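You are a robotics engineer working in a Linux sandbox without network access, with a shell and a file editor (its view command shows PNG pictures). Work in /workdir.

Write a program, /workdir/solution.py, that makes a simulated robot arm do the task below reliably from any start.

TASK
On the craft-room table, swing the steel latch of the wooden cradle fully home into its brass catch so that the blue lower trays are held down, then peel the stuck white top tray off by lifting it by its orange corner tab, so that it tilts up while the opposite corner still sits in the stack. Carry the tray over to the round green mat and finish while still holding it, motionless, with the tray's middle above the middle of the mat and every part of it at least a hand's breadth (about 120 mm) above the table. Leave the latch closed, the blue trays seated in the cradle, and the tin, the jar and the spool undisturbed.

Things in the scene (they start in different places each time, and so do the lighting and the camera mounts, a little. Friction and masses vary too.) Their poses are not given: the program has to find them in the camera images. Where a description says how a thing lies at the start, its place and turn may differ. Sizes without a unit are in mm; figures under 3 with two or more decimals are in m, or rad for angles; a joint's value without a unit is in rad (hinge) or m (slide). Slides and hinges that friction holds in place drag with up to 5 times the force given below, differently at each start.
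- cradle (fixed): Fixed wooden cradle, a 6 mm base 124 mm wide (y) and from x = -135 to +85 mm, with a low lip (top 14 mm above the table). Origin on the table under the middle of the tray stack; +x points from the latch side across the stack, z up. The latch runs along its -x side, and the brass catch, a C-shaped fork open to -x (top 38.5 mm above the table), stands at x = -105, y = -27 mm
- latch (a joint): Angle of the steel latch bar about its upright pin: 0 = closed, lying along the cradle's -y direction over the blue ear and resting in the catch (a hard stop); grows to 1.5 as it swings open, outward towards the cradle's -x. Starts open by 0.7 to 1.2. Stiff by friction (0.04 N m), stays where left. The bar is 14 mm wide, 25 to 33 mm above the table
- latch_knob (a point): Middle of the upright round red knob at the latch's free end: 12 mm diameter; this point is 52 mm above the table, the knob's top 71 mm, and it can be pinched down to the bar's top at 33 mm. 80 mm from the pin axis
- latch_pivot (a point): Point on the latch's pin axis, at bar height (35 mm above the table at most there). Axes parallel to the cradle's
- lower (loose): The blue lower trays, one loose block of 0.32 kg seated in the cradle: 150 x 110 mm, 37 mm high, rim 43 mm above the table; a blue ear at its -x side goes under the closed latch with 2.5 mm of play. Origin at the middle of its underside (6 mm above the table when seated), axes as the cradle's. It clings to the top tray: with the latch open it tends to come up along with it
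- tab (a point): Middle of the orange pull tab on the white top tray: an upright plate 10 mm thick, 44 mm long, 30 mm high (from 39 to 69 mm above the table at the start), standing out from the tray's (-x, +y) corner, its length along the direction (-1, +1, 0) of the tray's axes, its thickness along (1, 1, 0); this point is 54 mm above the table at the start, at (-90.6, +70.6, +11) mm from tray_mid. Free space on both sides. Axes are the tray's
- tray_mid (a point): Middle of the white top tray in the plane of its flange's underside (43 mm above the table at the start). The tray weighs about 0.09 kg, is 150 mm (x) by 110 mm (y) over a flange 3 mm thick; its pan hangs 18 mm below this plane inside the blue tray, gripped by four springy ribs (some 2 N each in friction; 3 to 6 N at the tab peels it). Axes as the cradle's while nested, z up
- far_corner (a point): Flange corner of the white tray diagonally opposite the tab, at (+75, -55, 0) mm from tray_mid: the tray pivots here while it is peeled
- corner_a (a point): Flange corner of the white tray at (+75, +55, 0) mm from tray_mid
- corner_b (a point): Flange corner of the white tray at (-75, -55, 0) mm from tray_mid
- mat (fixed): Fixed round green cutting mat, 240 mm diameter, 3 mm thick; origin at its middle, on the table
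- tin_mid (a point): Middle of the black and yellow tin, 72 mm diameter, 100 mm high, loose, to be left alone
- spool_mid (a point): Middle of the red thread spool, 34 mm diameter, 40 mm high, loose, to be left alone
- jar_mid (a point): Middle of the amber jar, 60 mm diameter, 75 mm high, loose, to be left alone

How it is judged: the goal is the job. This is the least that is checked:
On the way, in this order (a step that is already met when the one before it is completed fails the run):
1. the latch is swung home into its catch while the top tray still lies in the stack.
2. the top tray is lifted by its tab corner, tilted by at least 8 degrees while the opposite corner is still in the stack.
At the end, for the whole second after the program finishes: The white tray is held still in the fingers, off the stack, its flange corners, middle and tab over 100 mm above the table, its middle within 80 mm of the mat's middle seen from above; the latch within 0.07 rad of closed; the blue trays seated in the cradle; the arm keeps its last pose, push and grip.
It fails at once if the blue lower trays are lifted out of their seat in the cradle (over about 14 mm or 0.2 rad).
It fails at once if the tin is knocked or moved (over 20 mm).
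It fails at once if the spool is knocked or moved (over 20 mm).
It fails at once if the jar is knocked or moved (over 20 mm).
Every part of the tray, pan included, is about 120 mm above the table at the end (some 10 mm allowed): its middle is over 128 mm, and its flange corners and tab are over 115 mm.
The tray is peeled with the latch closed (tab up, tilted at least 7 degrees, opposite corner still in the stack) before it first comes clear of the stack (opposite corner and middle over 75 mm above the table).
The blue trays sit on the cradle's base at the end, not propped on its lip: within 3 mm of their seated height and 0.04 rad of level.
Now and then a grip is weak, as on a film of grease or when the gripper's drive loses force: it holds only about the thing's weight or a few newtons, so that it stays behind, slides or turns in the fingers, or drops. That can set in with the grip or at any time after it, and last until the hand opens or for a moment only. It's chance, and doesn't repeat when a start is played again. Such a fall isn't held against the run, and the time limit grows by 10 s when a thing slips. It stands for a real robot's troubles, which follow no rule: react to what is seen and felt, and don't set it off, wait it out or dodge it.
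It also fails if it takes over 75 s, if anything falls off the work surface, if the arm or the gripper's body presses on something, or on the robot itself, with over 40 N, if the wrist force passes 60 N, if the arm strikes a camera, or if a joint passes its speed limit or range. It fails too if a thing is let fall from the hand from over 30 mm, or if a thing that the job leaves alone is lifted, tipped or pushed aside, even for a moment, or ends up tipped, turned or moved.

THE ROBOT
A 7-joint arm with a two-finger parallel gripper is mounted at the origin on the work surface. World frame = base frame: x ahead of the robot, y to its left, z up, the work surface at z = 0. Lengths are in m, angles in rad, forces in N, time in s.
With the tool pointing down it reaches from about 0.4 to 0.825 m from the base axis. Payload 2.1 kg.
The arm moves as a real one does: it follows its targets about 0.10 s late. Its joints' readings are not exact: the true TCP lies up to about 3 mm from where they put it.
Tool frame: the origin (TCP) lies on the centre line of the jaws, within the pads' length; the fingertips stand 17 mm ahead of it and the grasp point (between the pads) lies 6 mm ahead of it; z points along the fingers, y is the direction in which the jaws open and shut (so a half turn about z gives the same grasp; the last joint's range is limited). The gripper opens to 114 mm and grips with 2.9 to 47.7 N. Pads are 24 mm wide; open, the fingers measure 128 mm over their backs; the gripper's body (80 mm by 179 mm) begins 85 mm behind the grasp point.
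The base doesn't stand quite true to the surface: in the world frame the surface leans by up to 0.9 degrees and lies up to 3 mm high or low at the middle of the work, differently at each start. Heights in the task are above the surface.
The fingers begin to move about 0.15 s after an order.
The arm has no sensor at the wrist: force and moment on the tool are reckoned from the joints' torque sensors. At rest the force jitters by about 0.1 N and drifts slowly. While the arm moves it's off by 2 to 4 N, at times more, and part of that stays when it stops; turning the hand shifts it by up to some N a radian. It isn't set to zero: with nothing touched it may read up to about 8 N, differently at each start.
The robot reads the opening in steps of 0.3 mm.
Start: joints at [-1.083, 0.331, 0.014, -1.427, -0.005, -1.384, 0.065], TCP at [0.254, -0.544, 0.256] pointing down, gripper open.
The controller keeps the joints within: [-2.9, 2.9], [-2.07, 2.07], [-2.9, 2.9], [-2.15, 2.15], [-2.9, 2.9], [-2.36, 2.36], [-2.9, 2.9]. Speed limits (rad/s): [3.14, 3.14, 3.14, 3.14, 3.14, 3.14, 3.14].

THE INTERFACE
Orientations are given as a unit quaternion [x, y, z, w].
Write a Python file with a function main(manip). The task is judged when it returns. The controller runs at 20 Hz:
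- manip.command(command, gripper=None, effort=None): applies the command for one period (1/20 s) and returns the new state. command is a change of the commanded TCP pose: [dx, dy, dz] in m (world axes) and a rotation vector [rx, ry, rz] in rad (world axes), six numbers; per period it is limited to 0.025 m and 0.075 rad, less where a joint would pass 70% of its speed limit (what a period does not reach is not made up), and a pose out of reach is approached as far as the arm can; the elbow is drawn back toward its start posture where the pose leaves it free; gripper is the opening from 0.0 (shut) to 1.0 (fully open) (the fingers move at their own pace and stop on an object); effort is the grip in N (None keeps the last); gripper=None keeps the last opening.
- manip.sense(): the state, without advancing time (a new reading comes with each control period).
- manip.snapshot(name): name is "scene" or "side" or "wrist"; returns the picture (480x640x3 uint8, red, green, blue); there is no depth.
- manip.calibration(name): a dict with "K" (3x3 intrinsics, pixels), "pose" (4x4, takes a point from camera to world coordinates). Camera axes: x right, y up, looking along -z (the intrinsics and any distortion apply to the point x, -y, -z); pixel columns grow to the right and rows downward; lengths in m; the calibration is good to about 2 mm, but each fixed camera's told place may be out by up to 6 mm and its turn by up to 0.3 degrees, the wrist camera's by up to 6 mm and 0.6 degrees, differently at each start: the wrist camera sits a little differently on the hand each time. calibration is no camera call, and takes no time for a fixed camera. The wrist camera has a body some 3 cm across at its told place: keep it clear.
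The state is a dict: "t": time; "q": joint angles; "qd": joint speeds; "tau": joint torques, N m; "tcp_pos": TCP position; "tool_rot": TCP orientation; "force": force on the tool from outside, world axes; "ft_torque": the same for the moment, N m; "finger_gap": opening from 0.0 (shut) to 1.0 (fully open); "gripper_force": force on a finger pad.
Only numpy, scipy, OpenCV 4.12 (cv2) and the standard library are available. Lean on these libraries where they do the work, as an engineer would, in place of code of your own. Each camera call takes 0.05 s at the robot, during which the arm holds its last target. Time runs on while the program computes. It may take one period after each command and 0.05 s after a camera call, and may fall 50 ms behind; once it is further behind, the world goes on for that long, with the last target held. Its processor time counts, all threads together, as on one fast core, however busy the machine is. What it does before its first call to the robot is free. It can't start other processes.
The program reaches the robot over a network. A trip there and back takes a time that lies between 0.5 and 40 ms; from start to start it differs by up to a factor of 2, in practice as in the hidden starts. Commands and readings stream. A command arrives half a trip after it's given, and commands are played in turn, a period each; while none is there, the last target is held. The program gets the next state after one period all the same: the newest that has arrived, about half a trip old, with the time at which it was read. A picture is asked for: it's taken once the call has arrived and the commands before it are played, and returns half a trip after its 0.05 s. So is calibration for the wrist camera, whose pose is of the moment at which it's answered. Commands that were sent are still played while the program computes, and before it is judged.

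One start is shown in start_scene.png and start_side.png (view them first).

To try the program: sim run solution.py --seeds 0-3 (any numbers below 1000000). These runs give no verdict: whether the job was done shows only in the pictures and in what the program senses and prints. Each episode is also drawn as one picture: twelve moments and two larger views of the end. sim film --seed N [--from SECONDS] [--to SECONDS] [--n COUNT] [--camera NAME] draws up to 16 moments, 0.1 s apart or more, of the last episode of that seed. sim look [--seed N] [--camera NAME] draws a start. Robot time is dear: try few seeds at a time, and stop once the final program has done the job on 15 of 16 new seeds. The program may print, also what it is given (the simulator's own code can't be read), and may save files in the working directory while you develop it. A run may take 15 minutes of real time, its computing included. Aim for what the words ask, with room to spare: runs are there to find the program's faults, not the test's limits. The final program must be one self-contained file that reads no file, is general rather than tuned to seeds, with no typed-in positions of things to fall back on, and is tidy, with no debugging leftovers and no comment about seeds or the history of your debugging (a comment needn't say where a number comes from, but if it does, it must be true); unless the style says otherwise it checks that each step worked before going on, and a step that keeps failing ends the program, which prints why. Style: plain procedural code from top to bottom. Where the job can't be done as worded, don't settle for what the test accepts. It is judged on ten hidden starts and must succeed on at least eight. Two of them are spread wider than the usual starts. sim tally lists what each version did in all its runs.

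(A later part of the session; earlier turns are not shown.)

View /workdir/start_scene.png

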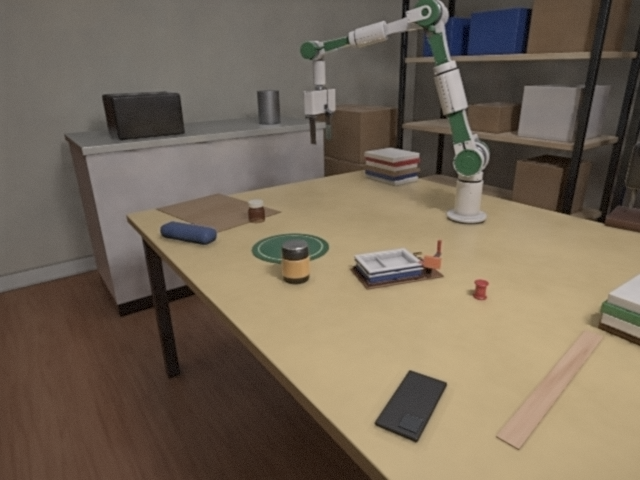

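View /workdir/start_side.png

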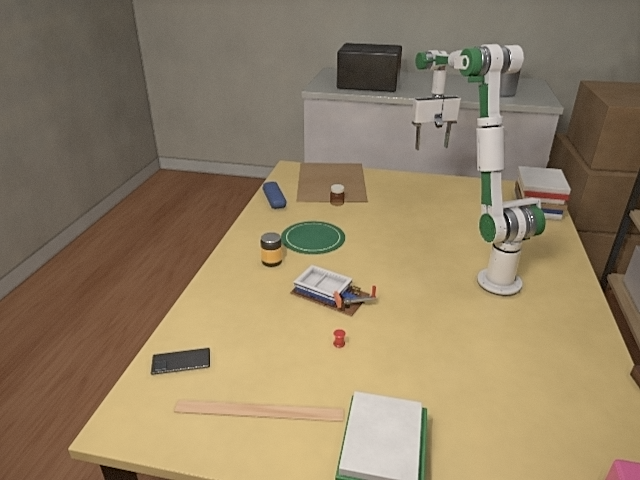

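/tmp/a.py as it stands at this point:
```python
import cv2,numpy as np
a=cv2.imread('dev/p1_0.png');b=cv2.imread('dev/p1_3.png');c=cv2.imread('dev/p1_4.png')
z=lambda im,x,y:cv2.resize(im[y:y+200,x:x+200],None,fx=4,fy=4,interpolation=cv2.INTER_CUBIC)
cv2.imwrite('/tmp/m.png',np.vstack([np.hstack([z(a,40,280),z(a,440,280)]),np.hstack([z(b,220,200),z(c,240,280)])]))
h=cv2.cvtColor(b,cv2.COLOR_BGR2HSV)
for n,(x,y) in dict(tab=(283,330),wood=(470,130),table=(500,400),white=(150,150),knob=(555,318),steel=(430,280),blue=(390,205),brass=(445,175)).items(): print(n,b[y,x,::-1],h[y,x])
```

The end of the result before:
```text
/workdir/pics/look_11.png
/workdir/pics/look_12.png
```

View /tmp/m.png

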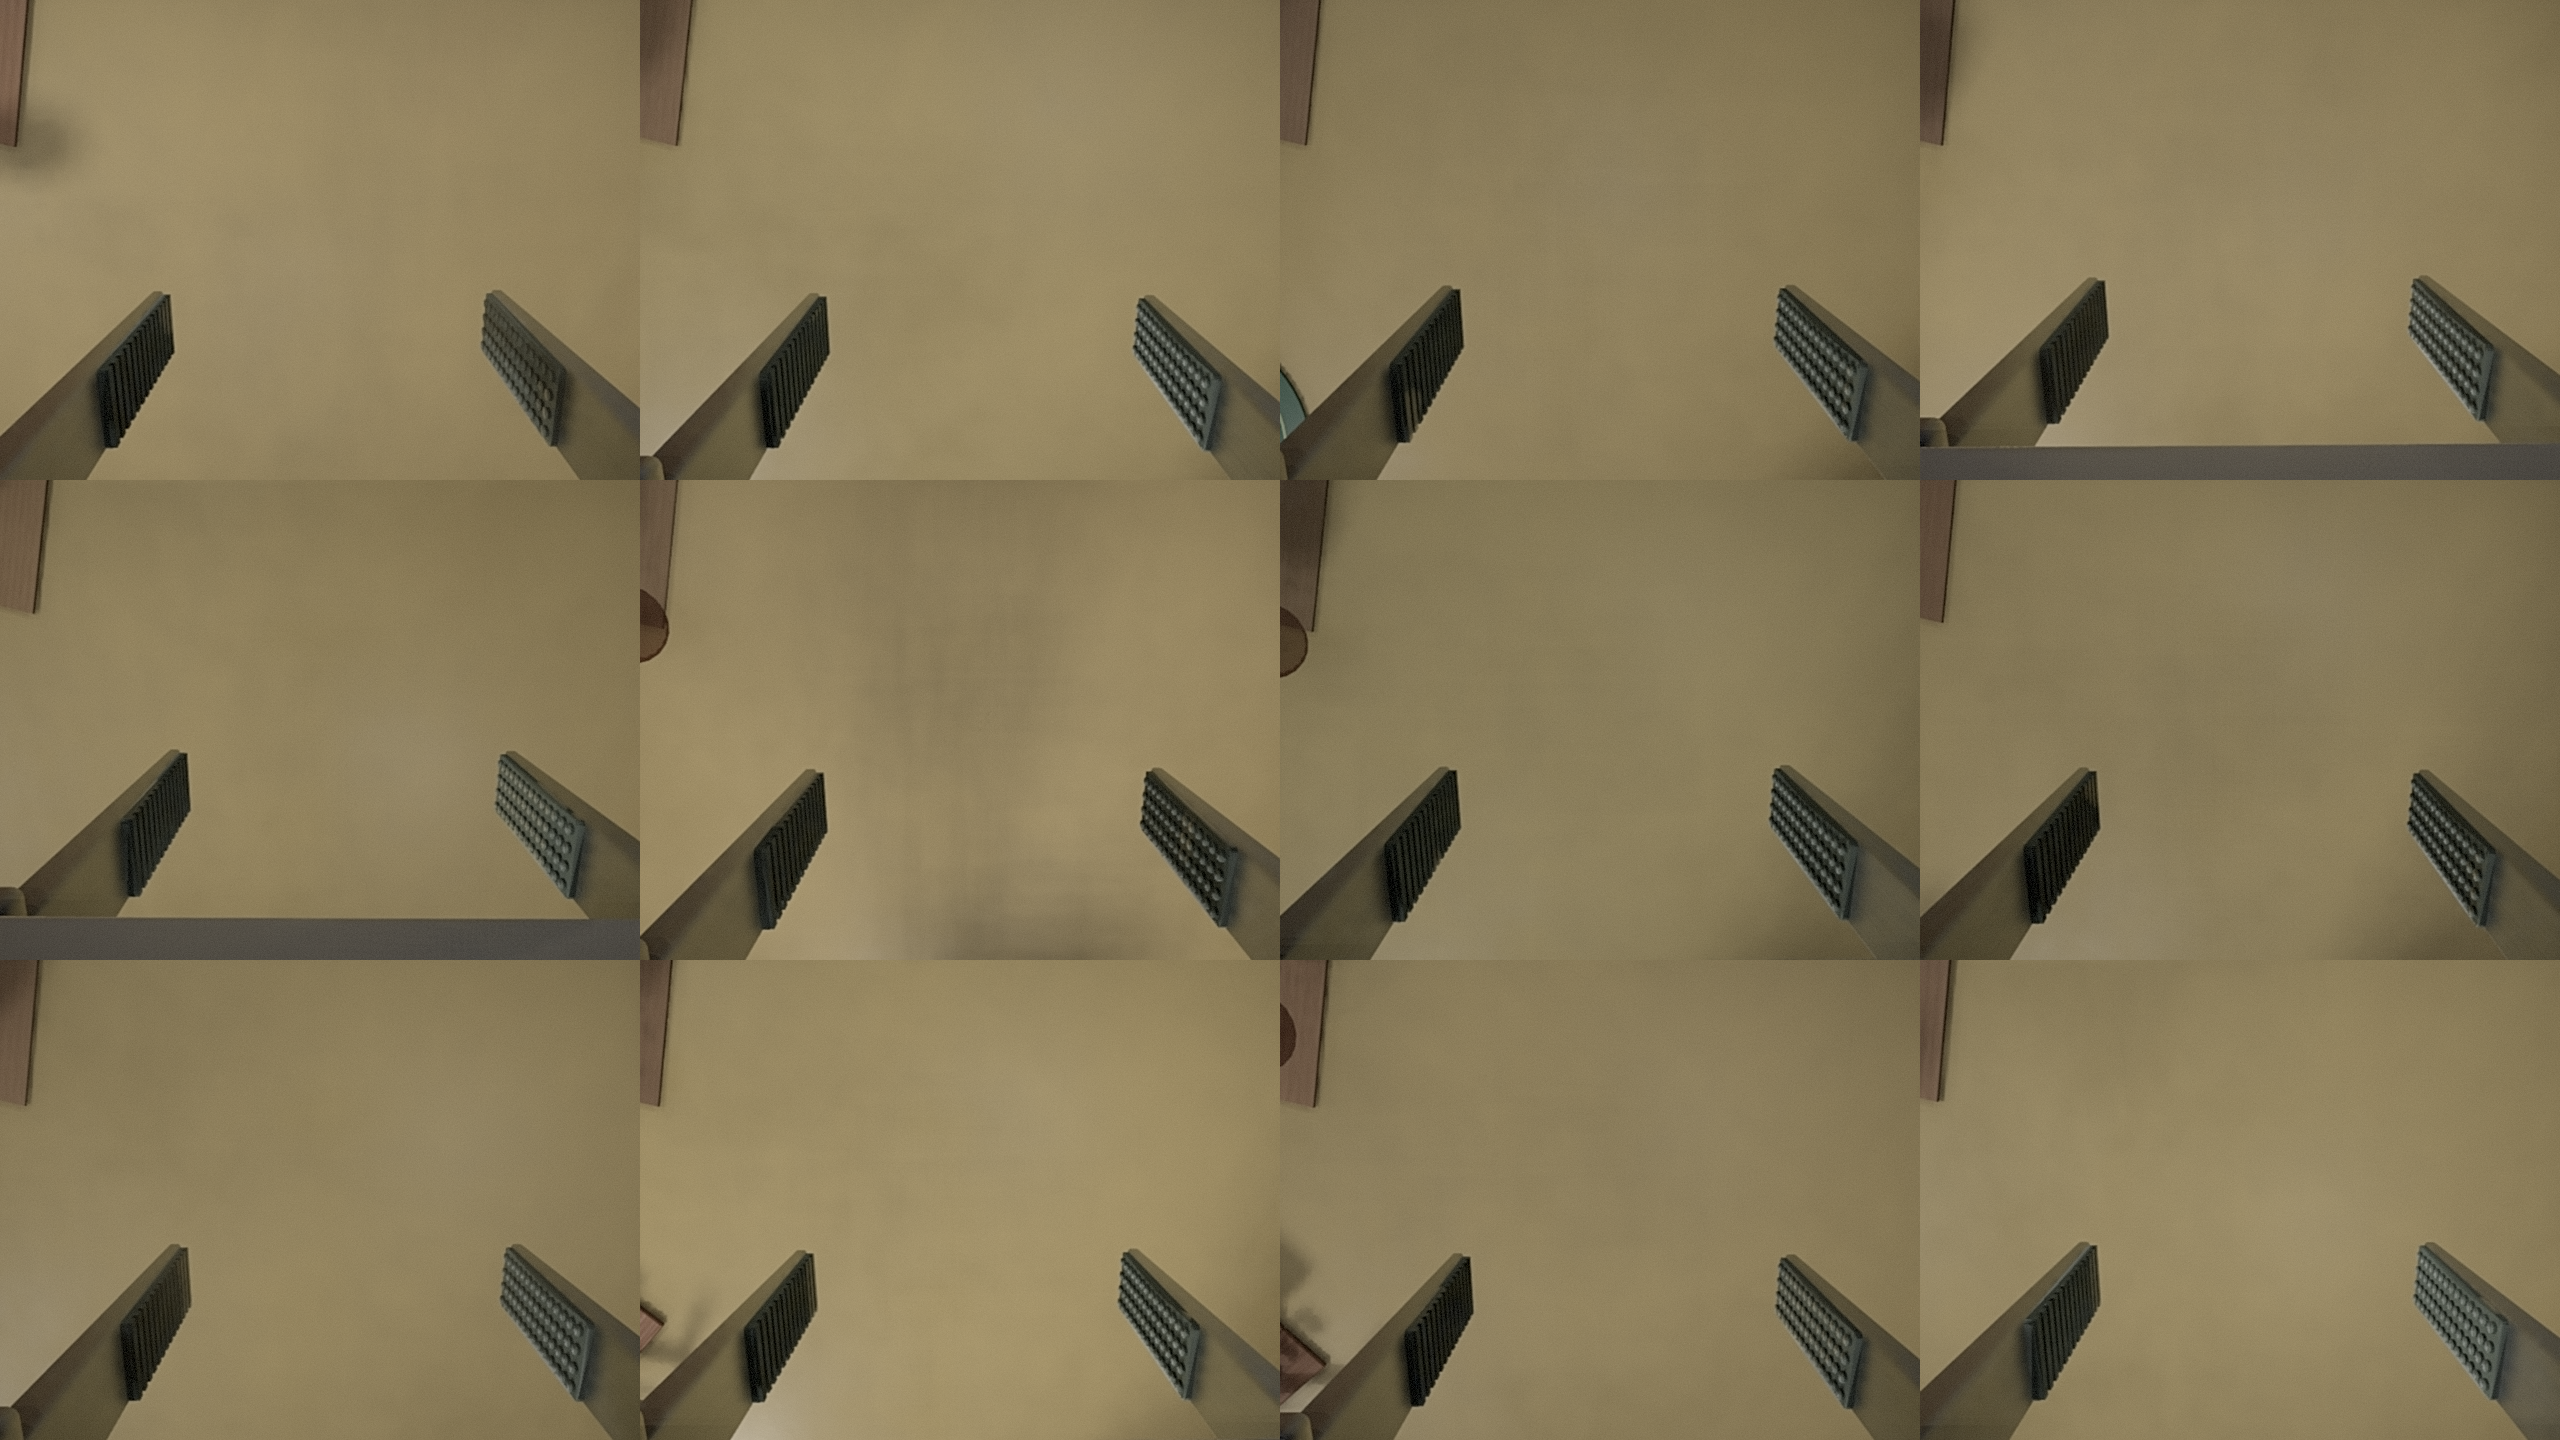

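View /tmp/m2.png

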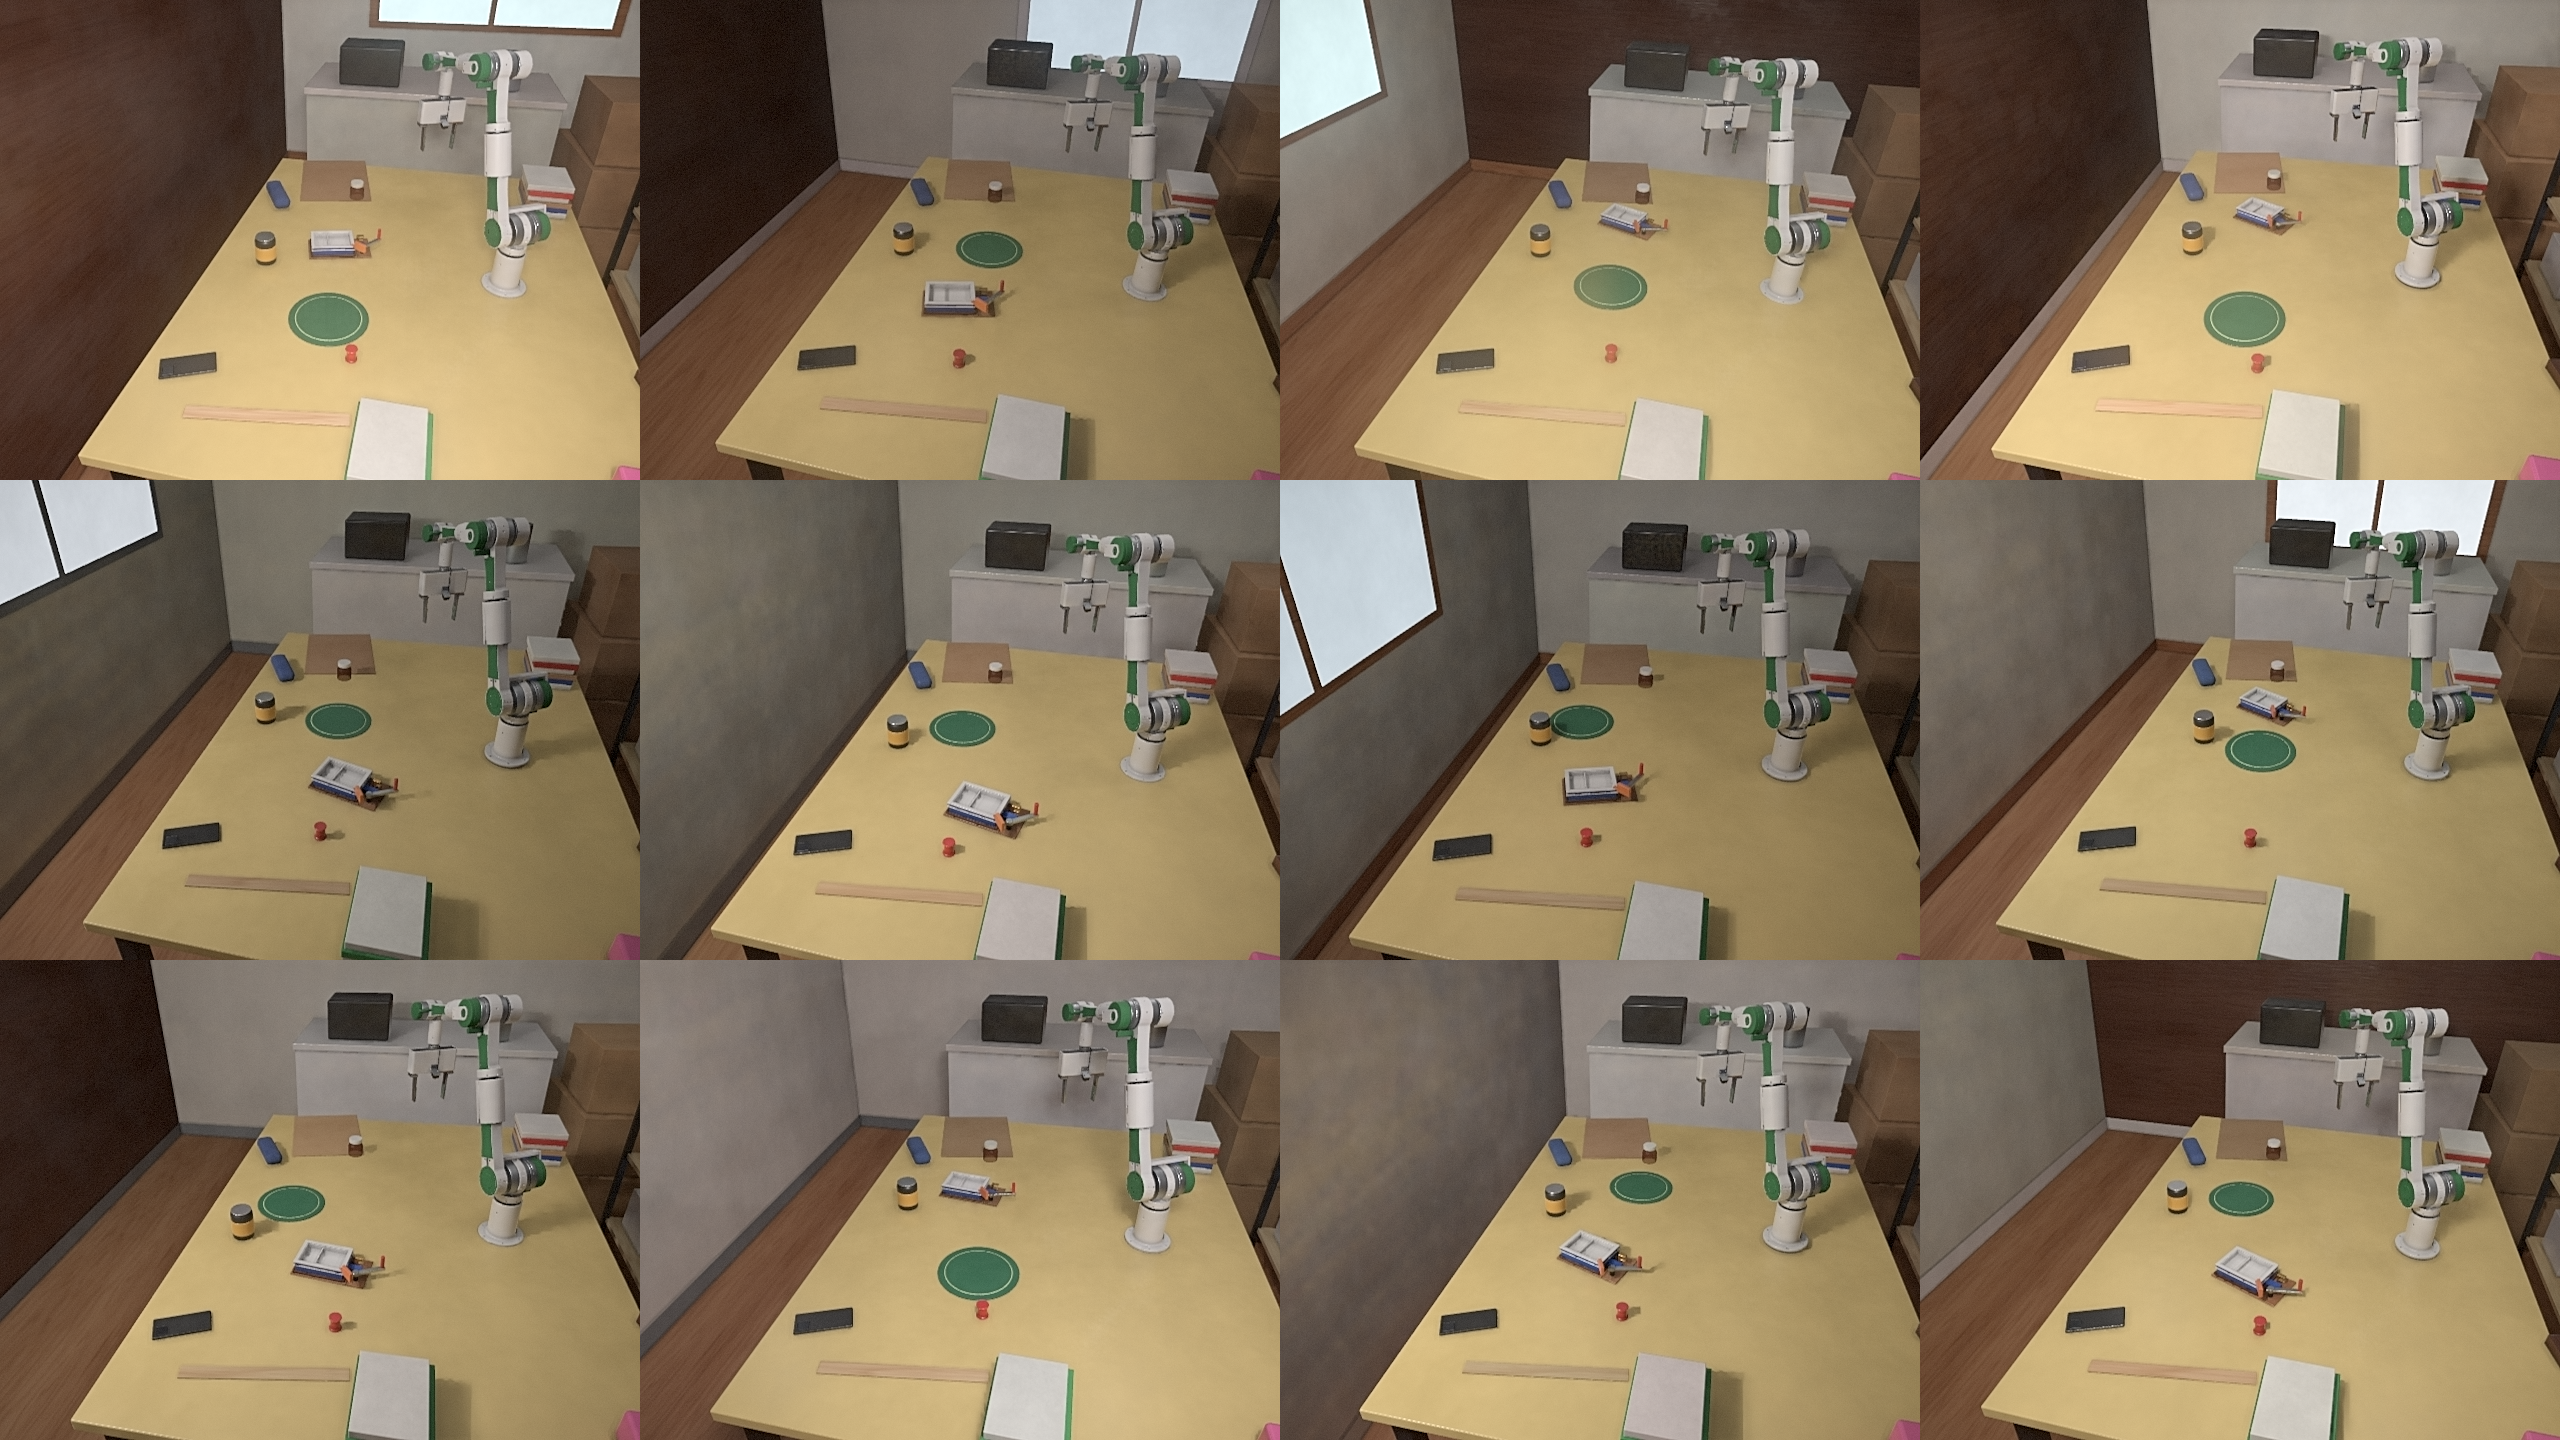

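```bash
cd /workdir; cat > dev/kin.py <<'E'
import pickle,numpy as np
from scipy.spatial.transform import Rotation as R
from scipy.optimize import least_squares
np.set_printoptions(precision=4,suppress=True)
D=[d[2] for d in pickle.load(open('dev/p1.pkl','rb'))]+[dict(q=np.array([-1.0815,0.3306,0.0173,-1.4315,0,-1.3836,0.066]),tcp_pos=np.array([0.2568,-0.5405,0.2534]))]
def fk(q,p):
    M=R.from_euler('ZY',q[:2]);x=np.array([0,0,p[0]])+M.apply([0,0,p[1]])
    M=M*R.from_euler('ZY',[q[2],-q[3]]);x=x+M.apply([0,0,p[2]])
    M=M*R.from_euler('ZY',[q[4],-q[5]]);return x+M.apply([0,0,p[3]]),M
s=least_squares(lambda p:np.concatenate([fk(d['q'],p)[0]-d['tcp_pos'] for d in D]),[.3,.4,.4,.3]);print(s.x,abs(s.fun).max())
h,a,b,c=s.x;d=np.sqrt(a*a+b*b+2*a*b*np.cos(2.15))
for z in(.02,.06,.17,.25):print(z,np.sqrt(d*d-(z+c-h)**2))
E
python3 dev/kin.py
```

```text
[3.6711 0.5667 0.4256 3.8799] 0.04387891663620502
0.02 0.4311844416472627
0.06 0.4074504572818149
0.17 0.307862744247385
0.25 0.166646854565358
```

```bash
cd /workdir; cat > dev/kin.py <<'E'
import pickle,numpy as np
from scipy.spatial.transform import Rotation as R
from scipy.optimize import least_squares
np.set_printoptions(precision=4,suppress=True)
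D=[d[2] for d in pickle.load(open('dev/p1.pkl','rb'))]+[dict(q=np.array([-1.0815,0.3306,0.0173,-1.4315,0,-1.3836,0.066]),tcp_pos=np.array([0.2568,-0.5405,0.2534]))]
def fk(q,p):
    M=R.from_euler('ZY',q[:2]);x=np.array([0,0,p[0]])+M.apply([0,0,p[1]])
    M=M*R.from_euler('Z',q[2]);x=x+M.apply([p[3],0,0]);M=M*R.from_euler('Y',-q[3]);x=x+M.apply([p[4],0,p[2]])
    return x
s=least_squares(lambda p:np.concatenate([fk(d['q'],p)-d['tcp_pos'] for d in D]),[0,.4,.4,0,0]);print(s.x,abs(s.fun).max())
for q2 in np.arange(-.1,.7,.1):print(q2,fk([0,q2,0,-2.15],s.x))
E
python3 dev/kin.py
```

```text
[-0.0563  0.4336  0.4528  0.0166  0.0095] 0.043057572999479404
-0.1 [0.3706 0.     0.1596]
0.0 [0.3903 0.     0.1215]
0.1 [0.4062 0.     0.0817]
0.20000000000000004 [0.4179 0.     0.0404]
0.30000000000000004 [ 0.4255  0.     -0.0018]
0.4 [ 0.4288  0.     -0.0445]
0.5000000000000001 [ 0.4278  0.     -0.0874]
0.6000000000000001 [ 0.4226  0.     -0.1299]
```

```bash
cd /workdir; sed -i 's/M.apply(\[0,0,p\[1\]\])/M.apply([0,p[5],p[1]])/; s/\[0,.4,.4,0,0\]/[0,.4,.4,0,0,0]/' dev/kin.py; python3 dev/kin.py
```

```text
[ 0.0728  0.3212  0.4552  0.0522  0.021  -0.0388] 0.013653811505670299
-0.1 [ 0.4141 -0.0388  0.1691]
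0.0 [ 0.4217 -0.0388  0.1273]
0.1 [ 0.425  -0.0388  0.0849]
0.20000000000000004 [ 0.4241 -0.0388  0.0424]
0.30000000000000004 [ 0.419  -0.0388  0.0002]
0.4 [ 0.4096 -0.0388 -0.0413]
0.5000000000000001 [ 0.3962 -0.0388 -0.0816]
0.6000000000000001 [ 0.3788 -0.0388 -0.1204]
```

```bash
cd /workdir; cat > solution.py <<'E'
"""Close the cradle's latch, peel the white tray off by its tab and hold it over the mat.

The fixed cameras find the tray and the mat roughly. The wrist camera, calibrated on the
finger pads, then fits the tray's outline, reads the latch and watches the tray in the hand.

Poses are 4x4 matrices, lengths are in m. A tray's pose is that of its tab: origin in the
tab's middle, x along the tab towards the tray, y through its thickness, z up.
"""
import itertools
from types import SimpleNamespace

import cv2
import numpy as np
from numpy.linalg import inv, norm
from scipy.optimize import least_squares
from scipy.spatial.transform import Rotation


class StepFailed(Exception):
    """A step cannot be completed; the message says why."""


# ---------------------------------------------------------------- geometry

def pose(position=(0, 0, 0), rotvec=(0, 0, 0)):
    T = np.eye(4)
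    T[:3, :3] = Rotation.from_rotvec(rotvec).as_matrix()
    T[:3, 3] = position
    return T


def poses(positions, rotvecs):
    """Every combination of the given positions and rotations."""
    T = np.tile(np.eye(4), (len(positions), len(rotvecs), 1, 1))
    T[..., :3, :3] = Rotation.from_rotvec(rotvecs).as_matrix()
    T[..., :3, 3] = np.asarray(positions)[:, None]
    return T.reshape(-1, 4, 4)


def grid(xs, ys, zs):
    return np.array(list(itertools.product(xs, ys, zs)), float)


def circle(radius, count, z=0.0):
    a = np.linspace(0, 2 * np.pi, count, endpoint=False)
    return np.c_[radius * np.cos(a), radius * np.sin(a), np.full(count, z)]


def transform(T, points):
    """Points under one pose, or under each pose of a stack."""
    shift = T[:3, 3] if T.ndim == 2 else T[:, None, :3, 3]
    return np.asarray(points) @ np.swapaxes(T[..., :3, :3], -1, -2) + shift


def rotvec_of(T):
    return Rotation.from_matrix(T[:3, :3]).as_rotvec()


def yaw_of(T):
    return np.arctan2(T[1, 0], T[0, 0])


def tilt_of(T):
    return np.arccos(np.clip(T[2, 2], -1, 1))


def azimuth(point):
    return np.arctan2(point[1], point[0])


def wrap(angle):
    return (angle + np.pi) % (2 * np.pi) - np.pi


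def shifted(T, offset):
    return pose(offset) @ T


def turned(T, point, rotvec):
    return pose(point, rotvec) @ pose(-np.asarray(point)) @ T


def flange_border(margin):
    """Points round the flange's top, `margin` outside its edge, in the tab's frame."""
    ends = grid((-0.075 - margin, 0.075 + margin), np.linspace(-0.045, 0.045, 7), [0.003])
    sides = grid(np.linspace(-0.065, 0.065, 9), (-0.055 - margin, 0.055 + margin), [0.003])
    return transform(MIDDLE, np.vstack([ends, sides]))


# The tray, in its tab's frame.
MIDDLE = inv(pose((-0.0906, 0.0706, 0.011), (0, 0, -np.pi / 4)))
FLANGE = transform(MIDDLE, grid((-0.075, 0.075), (-0.055, 0.055), (0, 0.003)))
FAR_CORNER = transform(MIDDLE, (0.075, -0.055, 0))
PAN_DEPTH = 0.018
SEATED_HEIGHT = 0.043
TRAY_PROBES = [
    ("white", flange_border(-0.007), 0.7),
    ("white", flange_border(0.008), -0.7),
    ("orange", grid(np.linspace(-0.016, 0.016, 5), [0], (0.003, 0.011)), 0.3),
]

# The latch, in the cradle's frame. The pin's place was measured in wrist pictures.
LATCH_PIN = np.array([-0.1045, 0.0337, 0.0])
LATCH_RADIUS = 0.080
KNOB_RADIUS = 0.006
KNOB_PROBES = [("red", np.vstack([circle(KNOB_RADIUS, 12, z) + (0, -LATCH_RADIUS, 0)
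                                  for z in np.linspace(0.040, 0.070, 5)]), 1.0)]
LATCH_HOME = 0.035

MAT_PROBES = [("green", np.vstack([circle(0.06, 12), circle(0.112, 36)]), 1.0),
              ("green", circle(0.130, 36), -1.0)]

# The robot.
PERIOD = 0.05
DOWN = pose(rotvec=(np.pi, 0, 0))
OPENING = 0.114
FINGERTIP = 0.017
PAD_HALF_WIDTH = 0.012
INNER_REACH = 0.44
WRIST_TO_TCP = 0.28
WRIST_TURN = 2.6

# The job.
TAB_OPENING = 0.034 / OPENING
GRIP_FORCE = 45.0
PEEL_ANGLE = 0.35
CARRY_HEIGHT = 0.160
ATTEMPTS = 4


# ---------------------------------------------------------------- vision

def ramp(x, zero, one):
    return np.clip((x - zero) / (one - zero), 0, 1)


def make_view(image, K, camera):
    """A picture with its soft colour classes; `camera` looks along +z with y down."""
    image = image.astype(np.float32) + 4
    r, g, b = cv2.split(image)
    high = np.maximum(np.maximum(r, g), b)
    saturation = 1 - np.minimum(np.minimum(r, g), b) / high
    rg, gb = r / g, g / b
    colours = {
        "white": ramp(saturation, 0.24, 0.10) * ramp(high, 45, 75),
        "orange": ramp(rg, 1.25, 1.5) * ramp(gb, 1.1, 1.25),
        "red": ramp(rg, 1.4, 1.8) * ramp(gb, 1.35, 1.2),
        "green": ramp(rg, 0.95, 0.8) * ramp(gb, 1.0, 1.1),
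        "dark": ramp(r / np.median(r[::8, ::8]), 0.9, 0.7),
    }
    return SimpleNamespace(image=image, colours=colours, K=np.asarray(K), to_camera=inv(camera))


def told_camera(manip, name):
    calibration = manip.calibration(name)
    return calibration["K"], np.asarray(calibration["pose"]) @ DOWN


def fixed_views(robot):
    return [make_view(robot.manip.snapshot(name), *told_camera(robot.manip, name))
            for name in ("scene", "side")]


def wrist_view(robot):
    return make_view(robot.manip.snapshot("wrist"), robot.K, hand(robot) @ robot.eye)


def project(view, T, points):
    p = transform(view.to_camera @ T, points)
    return p[..., :2] / np.maximum(p[..., 2:], 1e-3) * np.diag(view.K)[:2] + view.K[:2, 2]


def sample(image, pixels):
    """Image values at a two-dimensional array of pixels; zero outside the picture."""
    return cv2.remap(image, pixels.astype(np.float32), None, cv2.INTER_LINEAR)


def best_pose(views, candidates, probes):
    """The candidate whose probe points show their colours best, and its score (at most 1)."""
    score = sum(weight * sample(view.colours[colour], project(view, candidates, points)).mean(1)
                for view in views for colour, points, weight in probes) / len(views)
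    return candidates[score.argmax()], score.max()


def flange_outline(view, T):
    """The flange's silhouette as (start, end, a point inside) for each of its edges."""
    hull = cv2.convexHull(project(view, T, FLANGE).astype(np.float32), returnPoints=False).ravel()
    return [(FLANGE[i], FLANGE[j], FLANGE.mean(0)) for i, j in zip(hull, np.roll(hull, -1))]


def match_edges(view, T, outline, colour, reach):
    """Search `reach` pixels across a model's edges for the places where `colour` ends.

    Returns the matched model points, their normals in the picture and the pixels found.
    """
    points, normals = [], []
    for start, end, inside in outline:
        a, b, c = project(view, T, [start, end, inside])
        count = int(np.clip(norm(b - a) / 6, 1, 100))
        normal = np.array([b[1] - a[1], a[0] - b[0]]) / (norm(b - a) + 1e-9)
        points.append(start + np.outer((np.arange(count) + 0.5) / count, end - start))
        normals.append(np.tile(normal * np.sign(normal @ (a - c)), (count, 1)))
    points, normals = np.vstack(points), np.vstack(normals)
    pixels = project(view, T, points)
    steps = np.arange(-reach - 3, reach + 3.1, 0.5)
    lines = pixels[:, None] + steps[:, None] * normals[:, None]
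    rgb, member = sample(view.image, lines), sample(view.colours[colour], lines)
    leaving = np.clip(member[:, :-12] - member[:, 12:], 0, 1)
    strength = leaving * norm(rgb[:, 8:-4] - rgb[:, 4:-8], axis=2)
    peak = strength * (abs(np.arange(strength.shape[1]) - strength.argmax(1)[:, None]) <= 3)
    offsets = peak @ steps[6:-6] / (peak.sum(1) + 1e-9)
    in_picture = ((lines > 0) & (lines < np.array(view.image.shape[1::-1]) - 1)).all((1, 2))
    found = in_picture & (strength.max(1) > 8)
    return points[found], normals[found], (pixels + offsets[:, None] * normals)[found]


def fit_edges(view, guess, outline_of, colour, leeway, reaches):
    """Refine a pose on a model's edges; returns it and the number of points that agree.

    `leeway` is the guess's uncertainty along and about its own axes.
    """
    def corrected(x):
        return guess @ pose(*np.split(x * leeway, 2))

    def misses(x):
        return ((project(view, corrected(x), points) - pixels) * normals).sum(1)

    x = np.zeros(6)
    for reach in reaches:
        T = corrected(x)
        points, normals, pixels = match_edges(view, T, outline_of(view, T), colour, reach)
        x = least_squares(lambda x: np.r_[misses(x), x], x, loss="soft_l1", max_nfev=15).x
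    return corrected(x), int((abs(misses(x)) < 1.5).sum())


def calibrate_wrist_camera(robot):
    """Correct the camera's told place on the hand so that it sees the open pads where they are."""
    robot.K, camera = told_camera(robot.manip, "wrist")
    to_camera = inv(camera) @ hand(robot)
    view = make_view(robot.manip.snapshot("wrist"), robot.K, np.eye(4))
    outline = []
    for y in (-OPENING / 2, OPENING / 2):
        near, far, heel = transform(to_camera, [(PAD_HALF_WIDTH, y, FINGERTIP),
                                                (-PAD_HALF_WIDTH, y, FINGERTIP),
                                                (-PAD_HALF_WIDTH, y, -0.03)])
        outline += [(near, far, heel), (far, heel, near)]
    correction, agreeing = fit_edges(view, np.eye(4), lambda *_: outline, "dark",
                                     np.repeat([0.004, 0.005], 3), (30, 12, 5, 3))
    if agreeing < 25:
        raise StepFailed("the wrist camera does not see the finger pads")
    robot.eye = inv(correction @ to_camera)


def table_places(heights):
    """A grid over the part of the table that the arm works on."""
    places = grid(np.arange(0.2, 0.9, 0.01), np.arange(-0.7, 0.7, 0.01), heights)
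    radius = norm(places[:, :2], axis=1)
    return places[(radius > 0.3) & (radius < 0.95)]


def places_showing(views, colour, places, count=500):
    """The places where the views agree best on the colour."""
    shown = sum(sample(cv2.blur(view.colours[colour], (9, 9)),
                       project(view, np.eye(4), places)[:, None])[:, 0] for view in views)
    return places[np.argsort(-shown)[:count]]


def find_mat(views):
    places = places_showing(views, "green", table_places([0.003]), 1500)
    mat, score = best_pose(views, poses(places, [(0, 0, 0)]), MAT_PROBES)
    if score < 0.4:
        raise StepFailed("the mat is not to be seen")
    return mat[:3, 3]


def find_tray(views, height):
    """Rough pose of the tray, lying about level with its middle at the given height."""
    places = places_showing(views, "white", table_places([height]))
    yaws = grid([0], [0], np.radians(np.arange(0, 360, 10)))
    tray, score = best_pose(views, poses(places, yaws) @ inv(MIDDLE), TRAY_PROBES)
    if score < 0.25:
        raise StepFailed("the white tray is not to be seen")
    return tray


def fit_tray(view, rough):
    """Exact pose of the tray from a wrist view of all of it."""
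    near = np.linspace(-0.024, 0.024, 9)
    nudges = poses(grid(near, near, (-0.02, 0, 0.02)), grid([0], [0], np.linspace(-0.24, 0.24, 9)))
    guess, _ = best_pose([view], rough @ MIDDLE @ nudges @ inv(MIDDLE), TRAY_PROBES)
    return fit_edges(view, guess, flange_outline, "white", np.repeat([0.02, 0.15], 3), (20, 12, 6, 3))


def latch_pose(cradle, angle):
    return cradle @ pose(LATCH_PIN, (0, 0, -angle))


def read_latch(view, cradle):
    candidates = np.array([latch_pose(cradle, angle) for angle in np.arange(-0.1, 1.65, 0.005)])
    latch, score = best_pose([view], candidates, KNOB_PROBES)
    if score < 0.3:
        raise StepFailed("the latch's knob is not to be seen")
    return -yaw_of(inv(cradle) @ latch)


def see_held_tray(robot, before):
    """Pose of the tray in the hand's frame, last known as `before`; None if it is not there."""
    if gap(robot) < 0.005:
        return None
    view, at = wrist_view(robot), hand(robot)
    leeway = np.array([0.002, 0.001, 0.002, 0.02, 0.1, 0.02])
    tray, agreeing = fit_edges(view, at @ before, flange_outline, "white", leeway, (10, 4))
    if agreeing < 60:
        slips = poses(grid(np.linspace(-0.01, 0.02, 7), [0], np.linspace(-0.02, 0.005, 6)),
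                      grid([0], np.arange(-0.2, 1.6, 0.04), [0]))
        guess, _ = best_pose([view], at @ before @ slips, TRAY_PROBES)
        tray, agreeing = fit_edges(view, guess, flange_outline, "white", 2 * leeway, (20, 10, 4))
    return inv(at) @ tray if agreeing >= 30 else None


# ---------------------------------------------------------------- motion

def hand(robot):
    state = robot.manip.sense()
    return pose(state["tcp_pos"], Rotation.from_quat(state["tool_rot"]).as_rotvec())


def gap(robot):
    return robot.manip.sense()["finger_gap"] * OPENING


def force(robot):
    return np.array(robot.manip.sense()["force"])


def command(robot, target):
    robot.manip.command(np.r_[target[:3, 3] - robot.target[:3, 3], rotvec_of(target @ inv(robot.target))],
                        gripper=robot.opening, effort=GRIP_FORCE)
    robot.target = target


def wait(robot, seconds):
    for _ in range(round(seconds / PERIOD)):
        command(robot, robot.target)


def follow(robot, path, seconds, force_limit=np.inf):
    """Run smoothly along path(0..1); False if it stopped because the force changed too much."""
    unloaded = force(robot)
    for u in np.linspace(0, 1, int(np.ceil(seconds / PERIOD)) + 1)[1:]:
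        command(robot, path(u ** 3 * (10 - 15 * u + 6 * u * u)))
        if norm(force(robot) - unloaded) > force_limit:
            command(robot, shifted(robot.target, np.clip(hand(robot)[:3, 3] - robot.target[:3, 3], -0.01, 0.01)))
            return False
    return True


def hand_angles(T):
    """Yaw, pitch and roll of the hand, the yaw taken on the side that the last joint can reach."""
    yaw, pitch, roll = Rotation.from_matrix((T @ DOWN)[:3, :3]).as_euler("ZYX")
    outward = azimuth(T[:3, 3])
    return np.array([outward + wrap(yaw - outward), pitch, roll])


def move(robot, goal, speed=0.25, force_limit=np.inf):
    """Straight move at the given mean speed."""
    start = robot.target
    angles, turn = hand_angles(start), hand_angles(goal) - hand_angles(start)
    travel = goal[:3, 3] - start[:3, 3]

    def path(u):
        return pose(start[:3, 3] + u * travel, Rotation.from_euler("ZYX", angles + u * turn).as_rotvec()) @ DOWN

    return follow(robot, path, max(norm(travel) / speed, norm(turn) / 0.7, 0.6), force_limit)


def settle(robot):
    """Let the free arm come to rest, and count further moves from where it really is."""
    wait(robot, 0.4)
    robot.target = hand(robot)


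def set_fingers(robot, opening):
    robot.opening = opening
    wait(robot, 0.35)
    for _ in range(30):
        before = gap(robot)
        wait(robot, 0.1)
        if abs(gap(robot) - before) < 0.0005:
            break


def upright(position, yaw):
    return pose(position, (0, 0, yaw)) @ DOWN


def lean_needed(position):
    """How far the fingers must point towards the base for the arm to get this close to it."""
    return np.clip((INNER_REACH - norm(position[:2])) / WRIST_TO_TCP, 0, 0.4)


def leaning(T):
    position = T[:3, 3]
    outward = azimuth(position)
    return turned(T, position, lean_needed(position) * np.array([-np.sin(outward), np.cos(outward), 0]))


# ---------------------------------------------------------------- steps

def survey(robot, tray):
    """Look down on the whole tray; returns its pose and the view."""
    for _ in range(3):
        middle = (tray @ MIDDLE)[:3, 3]
        move(robot, upright(middle + (0, 0, 0.21), yaw_of(tray)) @ pose((-0.03, 0, 0)))
        settle(robot)
        view = wrist_view(robot)
        tray, agreeing = fit_tray(view, tray)
        if agreeing >= 60:
            return tray, view
    raise StepFailed("the tray's outline cannot be made out")


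def push_latch(robot, cradle, angle):
    """Swing the latch home with the edge of the shut fingers, then lift the hand off it."""
    def pusher(a):
        behind_knob = (-KNOB_RADIUS - PAD_HALF_WIDTH, -LATCH_RADIUS, 0.050 + FINGERTIP)
        return leaning(latch_pose(cradle, a) @ pose(behind_knob) @ DOWN)

    start, nearly_home = angle + 0.16, 0.05
    robot.opening = 0.0
    move(robot, shifted(pusher(start), (0, 0, 0.04)))
    settle(robot)
    if move(robot, pusher(start), speed=0.06, force_limit=12):
        follow(robot, lambda u: pusher(start + u * (nearly_home - start)), 0.6 + 1.8 * start, force_limit=25)
        wait(robot, 0.2)
        for _ in range(4):
            command(robot, shifted(robot.target, 0.0004 * cradle[:3, 0]))
        sliding = force(robot)
        for _ in range(20):
            command(robot, shifted(robot.target, 0.0004 * cradle[:3, 0]))
            if (sliding - force(robot)) @ cradle[:3, 0] > 6:
                break
        move(robot, robot.target @ pose((-0.008, 0, 0)))
    move(robot, shifted(robot.target, (0, 0, 0.05)))


def grasp_pose(tray):
    """Fingertips level with the tab's lower edge, pads across its middle."""
    outward = azimuth(tray[:3, 3])
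    lean = lean_needed(tray[:3, 3]) * np.cos(yaw_of(tray) - outward)
    return tray @ pose((0.002, 0, -0.014), (0, lean, 0)) @ pose((0, 0, FINGERTIP)) @ DOWN


def look_at_tab(robot, tray):
    """Hover over the tab; returns the tray's pose as seen from there, and the view."""
    if abs(wrap(yaw_of(tray) - azimuth(tray[:3, 3]))) > WRIST_TURN or tilt_of(tray) > 0.7:
        raise StepFailed("the tab lies where the hand cannot take it")
    robot.opening = TAB_OPENING
    move(robot, grasp_pose(tray) @ pose((0, 0, -0.05)))
    settle(robot)
    view = wrist_view(robot)
    tray, agreeing = fit_edges(view, tray, flange_outline, "white", np.repeat([0.001, 0.004], 3), (10, 4))
    if agreeing < 40:
        raise StepFailed("the tray is not where it was seen a moment ago")
    return tray, view


def close_latch(robot, tray, cradle, angle):
    """Push until the camera shows the latch home; returns the tray as seen from over its tab."""
    for _ in range(3):
        push_latch(robot, cradle, angle)
        tray, view = look_at_tab(robot, tray)
        angle = read_latch(view, cradle_under(tray))
        print(f"latch at {angle:.3f} rad")
        if angle < LATCH_HOME:
            return tray
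    raise StepFailed("the latch does not go home")


def cradle_under(tray):
    return tray @ MIDDLE @ pose((0, 0, -SEATED_HEIGHT))


def take_tab(robot, tray):
    """Pinch the tab; True if it is between the pads."""
    if not move(robot, grasp_pose(tray), speed=0.06, force_limit=12):
        return False
    wait(robot, 0.15)
    set_fingers(robot, 0.0)
    robot.held = inv(hand(robot)) @ tray
    return 0.007 < gap(robot) < 0.014 and still_held(robot)


def still_held(robot):
    """Look at the tray in the hand; True if it sits there as it did."""
    before, robot.held = robot.held, see_held_tray(robot, robot.held)
    if robot.held is None:
        return False
    slip = inv(before) @ robot.held
    return norm(slip[:3, 3]) < 0.005 and norm(rotvec_of(slip)) < 0.1


def peel(robot, seat):
    """Raise the tab on an arc about the far corner."""
    start, tray = robot.target, robot.target @ robot.held
    corner = transform(tray, FAR_CORNER)
    angle = max(PEEL_ANGLE - tilt_of(inv(seat) @ tray), 0)
    if not follow(robot, lambda u: turned(start, corner, u * angle * seat[:3, 1]), 2.5, force_limit=30):
        return False
    wait(robot, 0.15)
    return still_held(robot)


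def carry_to(robot, tray, speed):
    move(robot, tray @ inv(robot.held), speed)
    wait(robot, 0.15)
    return still_held(robot)


def carry(robot, mat, table_height):
    """Lift the tray clear, level it and bring it over the mat, checking the grip on the way."""
    tray = robot.target @ robot.held
    if not carry_to(robot, shifted(tray, (0, 0, 0.04)), 0.04):
        return False
    start = (tray @ MIDDLE)[:3, 3]
    turn = wrap(azimuth(mat) - yaw_of(tray))
    for share in (0, 0.5, 1):
        middle = np.r_[(start + share * (mat - start))[:2], table_height + CARRY_HEIGHT]
        level = pose(rotvec=(0, 0, yaw_of(tray) + share * turn))
        if not carry_to(robot, shifted(level, middle - (level @ MIDDLE)[:3, 3]), 0.15):
            return False
    wait(robot, 0.5)
    return still_held(robot)


def run(robot):
    views = fixed_views(robot)
    mat = find_mat(views)
    tray = find_tray(views, SEATED_HEIGHT)
    calibrate_wrist_camera(robot)

    robot.opening = 0.0
    tray, view = survey(robot, tray)
    cradle = cradle_under(tray)
    seat = tray = close_latch(robot, tray, cradle, read_latch(view, cradle))

    if take_tab(robot, tray) and peel(robot, seat) and carry(robot, mat, cradle[2, 3]):
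        print("done: holding the tray over the mat")
        return
    raise StepFailed("the tray keeps slipping")


def main(manip):
    robot = SimpleNamespace(manip=manip, opening=1.0, held=None)
    robot.target = hand(robot)
    try:
        run(robot)
    except StepFailed as failure:
        print("stopped:", failure)
E
cat > dev/hook.py <<'E'

# ======== dev hooks
import pickle, time, os
_main = main
LOG = dict(states=[], shots=[], calls=[])
class _M:
    def __init__(s, m): s.m = m; s.robot=None
    def command(s, c, gripper=None, effort=None):
        gripper, effort = FAULT(s.m.sense()['t'], gripper, effort)
        st = s.m.command(c, gripper=gripper, effort=effort); LOG['states'].append((dict(st), np.array(c), PHASE[0])); return st
    def sense(s): return s.m.sense()
    def calibration(s, n):
        c = s.m.calibration(n); LOG['cal_'+n] = c; return c
    def snapshot(s, n):
        im = s.m.snapshot(n); LOG['shots'].append((n, im, dict(s.m.sense()), PHASE[0])); return im
PHASE = ['']; MM = [None]; OV=[]
def FAULT(t, g, e): return g, e
def _fmt(r):
    if isinstance(r, tuple): return ' | '.join(_fmt(x) for x in r)
    if isinstance(r, np.ndarray) and r.shape == (4, 4): return f'{np.round(r[:3,3]*1000,1)} {np.round(rotvec_of(r),3)}'
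    if isinstance(r, SimpleNamespace): return 'view'
    if isinstance(r, (float, np.floating)): return f'{r:.3f}'
    return str(r)
def _wrap(name, show):
    f = globals()[name]
    def g(*a, **k):
        old = PHASE[0]
        if name not in ('fit_edges', 'best_pose', 'see_held_tray'): PHASE[0] = name
        r = f(*a, **k); PHASE[0] = old
        if name == 'fit_edges': OV.append((len(LOG['shots'])-1, r[1], [project(a[0], r[0], [s, e]) for s, e, _ in a[2](a[0], r[0])]))
        txt = _fmt(r)
        if name == 'see_held_tray' and r is not None: txt = 'rel ' + _fmt(DOWN @ r) + f' n={OV[-1][1]} grip={MM[0].sense()["gripper_force"]:.1f} gap={MM[0].sense()["finger_gap"]*114:.1f}'
        line = f'{MM[0].sense()["t"]:.2f} {name} {txt}'; LOG['calls'].append(line)
        if show: print(line)
        return r
    globals()[name] = g
for n in 'find_mat find_tray calibrate_wrist_camera survey read_latch push_latch look_at_tab take_tab see_held_tray peel carry lay_down let_go find_lost_tray best_pose fit_edges'.split():
    if n in globals(): _wrap(n, n not in ('best_pose', 'fit_edges') and VERBOSE)
def main(manip):
    MM[0] = manip; np.set_printoptions(suppress=True, precision=4, linewidth=150)
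    try: _main(_M(manip))
    finally:
        for i in range(20): LOG['states'].append((dict(manip.command(np.zeros(6))), np.zeros(6), 'end'))
        for n in ('scene','side','wrist'): LOG['shots'].append((n, manip.snapshot(n), dict(manip.sense()), 'end'))
        LOG['ov'] = OV
        tag = '%04d' % (int(abs(LOG['cal_scene']['pose'][0][3]) * 1e6) % 10000)
        print('log', tag); pickle.dump(LOG, open(f'/workdir/dev/log_{tag}.pkl', 'wb'))
E
cat > dev/go.sh <<'E'
#!/bin/bash
cd /workdir; (cat solution.py; echo "VERBOSE=${V:-1}"; cat dev/hook.py; [ -n "$2" ] && cat $2) > dev/logged.py; sim run dev/logged.py --seeds $1
E
chmod +x dev/go.sh
cat > dev/show.py <<'E'
import pickle,sys,cv2,numpy as np
L=pickle.load(open(f'/workdir/dev/log_{sys.argv[1]}.pkl','rb'));out=[]
for i,(n,im,s,ph) in enumerate(L['shots']):
    if n!='wrist' and ph!='end' and i>1 and len(sys.argv)<4: continue
    o=im[...,::-1].copy()
    for k,c,segs in [v for v in L['ov'] if v[0]==i][-1:]:
        for a in segs: cv2.polylines(o,[(np.clip(a,-3000,3000)*16).astype('i4')],False,(0,255,0),1,cv2.LINE_AA,4)
        ph+=f' n={c}'
    cv2.putText(o,f"{i} {s['t']:.1f} {ph}",(5,20),0,.7,(0,255,255),2);out.append(o)
out=out[int(sys.argv[2]) if len(sys.argv)>2 else 2:][:20]
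while len(out)%4: out.append(out[0]*0)
m=np.vstack([np.hstack(out[i:i+4]) for i in range(0,len(out),4)]);cv2.imwrite('/tmp/m.png',cv2.resize(m,None,fx=.75,fy=.75,interpolation=cv2.INTER_AREA))
E
cat > dev/tr.py <<'E'
import pickle,sys,numpy as np
np.set_printoptions(suppress=True,precision=1,linewidth=170,floatmode='fixed')
L=pickle.load(open(f'/workdir/dev/log_{sys.argv[1]}.pkl','rb'));a,b=map(float,sys.argv[2:4]);k=int(sys.argv[4]) if len(sys.argv)>4 else 2
c=np.zeros(3)
for i,(s,u,ph) in enumerate(L['states']):
    c+=u[:3]
    if a<=s['t']<=b and i%k==0: print(f"{s['t']:.2f} {ph:12s}",s['tcp_pos']*1000,'lag',(c+[.254,-.544,.256]-s['tcp_pos'])*1000,'F',s['force'],'M',np.round(s['ft_torque']*100),f"g {s['finger_gap']*114:.1f} {s['gripper_force']:.1f} q4 {s['q'][3]:.2f}")
E
dev/go.sh 0
```

```text
seed 0: ran (23.8 s, 0.18 s of it while the program computed)
  peaks (forces smoothed over 0.04 s; joint_speed as a share of its limit): {'wrist_N': 9.41, 'joint_speed': 0.49}
  printed:
    0.10 find_mat [0.56  0.25  0.003]
    0.28 find_tray [536.8 -93.6  54. ] [ 0.     0.    -1.309]
    0.34 calibrate_wrist_camera None
    2.74 survey [ 525.7 -119.2   55.6] [ 0.001  0.006 -1.225] | view
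    2.74 read_latch 0.990
    10.04 push_latch None
    11.59 look_at_tab [ 524.6 -119.5   54.3] [ 0.003  0.007 -1.225] | view
    11.59 read_latch -0.020
    latch at -0.020 rad
    13.24 see_held_tray rel [-1.8  0.1 -2.6] [ 0.001 -0.005 -0.01 ] n=122 grip=45.0 gap=9.8
    13.24 take_tab True
    15.94 see_held_tray rel [-2.  -0.4 -5.2] [ 0.007 -0.024 -0.009] n=96 grip=45.0 gap=9.8
    15.94 peel True
    17.14 see_held_tray rel [-2.  -0.4 -5.8] [ 0.01 -0.03 -0.01] n=120 grip=45.0 gap=9.8
    17.95 see_held_tray rel [-1.7 -0.  -2.5] [ 0.004  0.002 -0.01 ] n=118 grip=45.0 gap=9.8
    19.40 see_held_tray rel [-1.4  0.6 -2.4] [ 0.003 -0.005 -0.011] n=122 grip=45.0 gap=9.8
    20.80 see_held_tray rel [-1.4  0.5 -1.9] [ 0.001  0.002 -0.011] n=117 grip=45.0 gap=9.8
    21.35 see_held_tray rel [-1.4  0.5 -1.8] [ 0.001  0.004 -0.011] n=116 grip=45.0 gap=9.8
    21.35 carry True
    done: holding the tray over the mat
    log 1595
seed 0 drawn, picture: /workdir/pics/film_3_0.png
1 run
```

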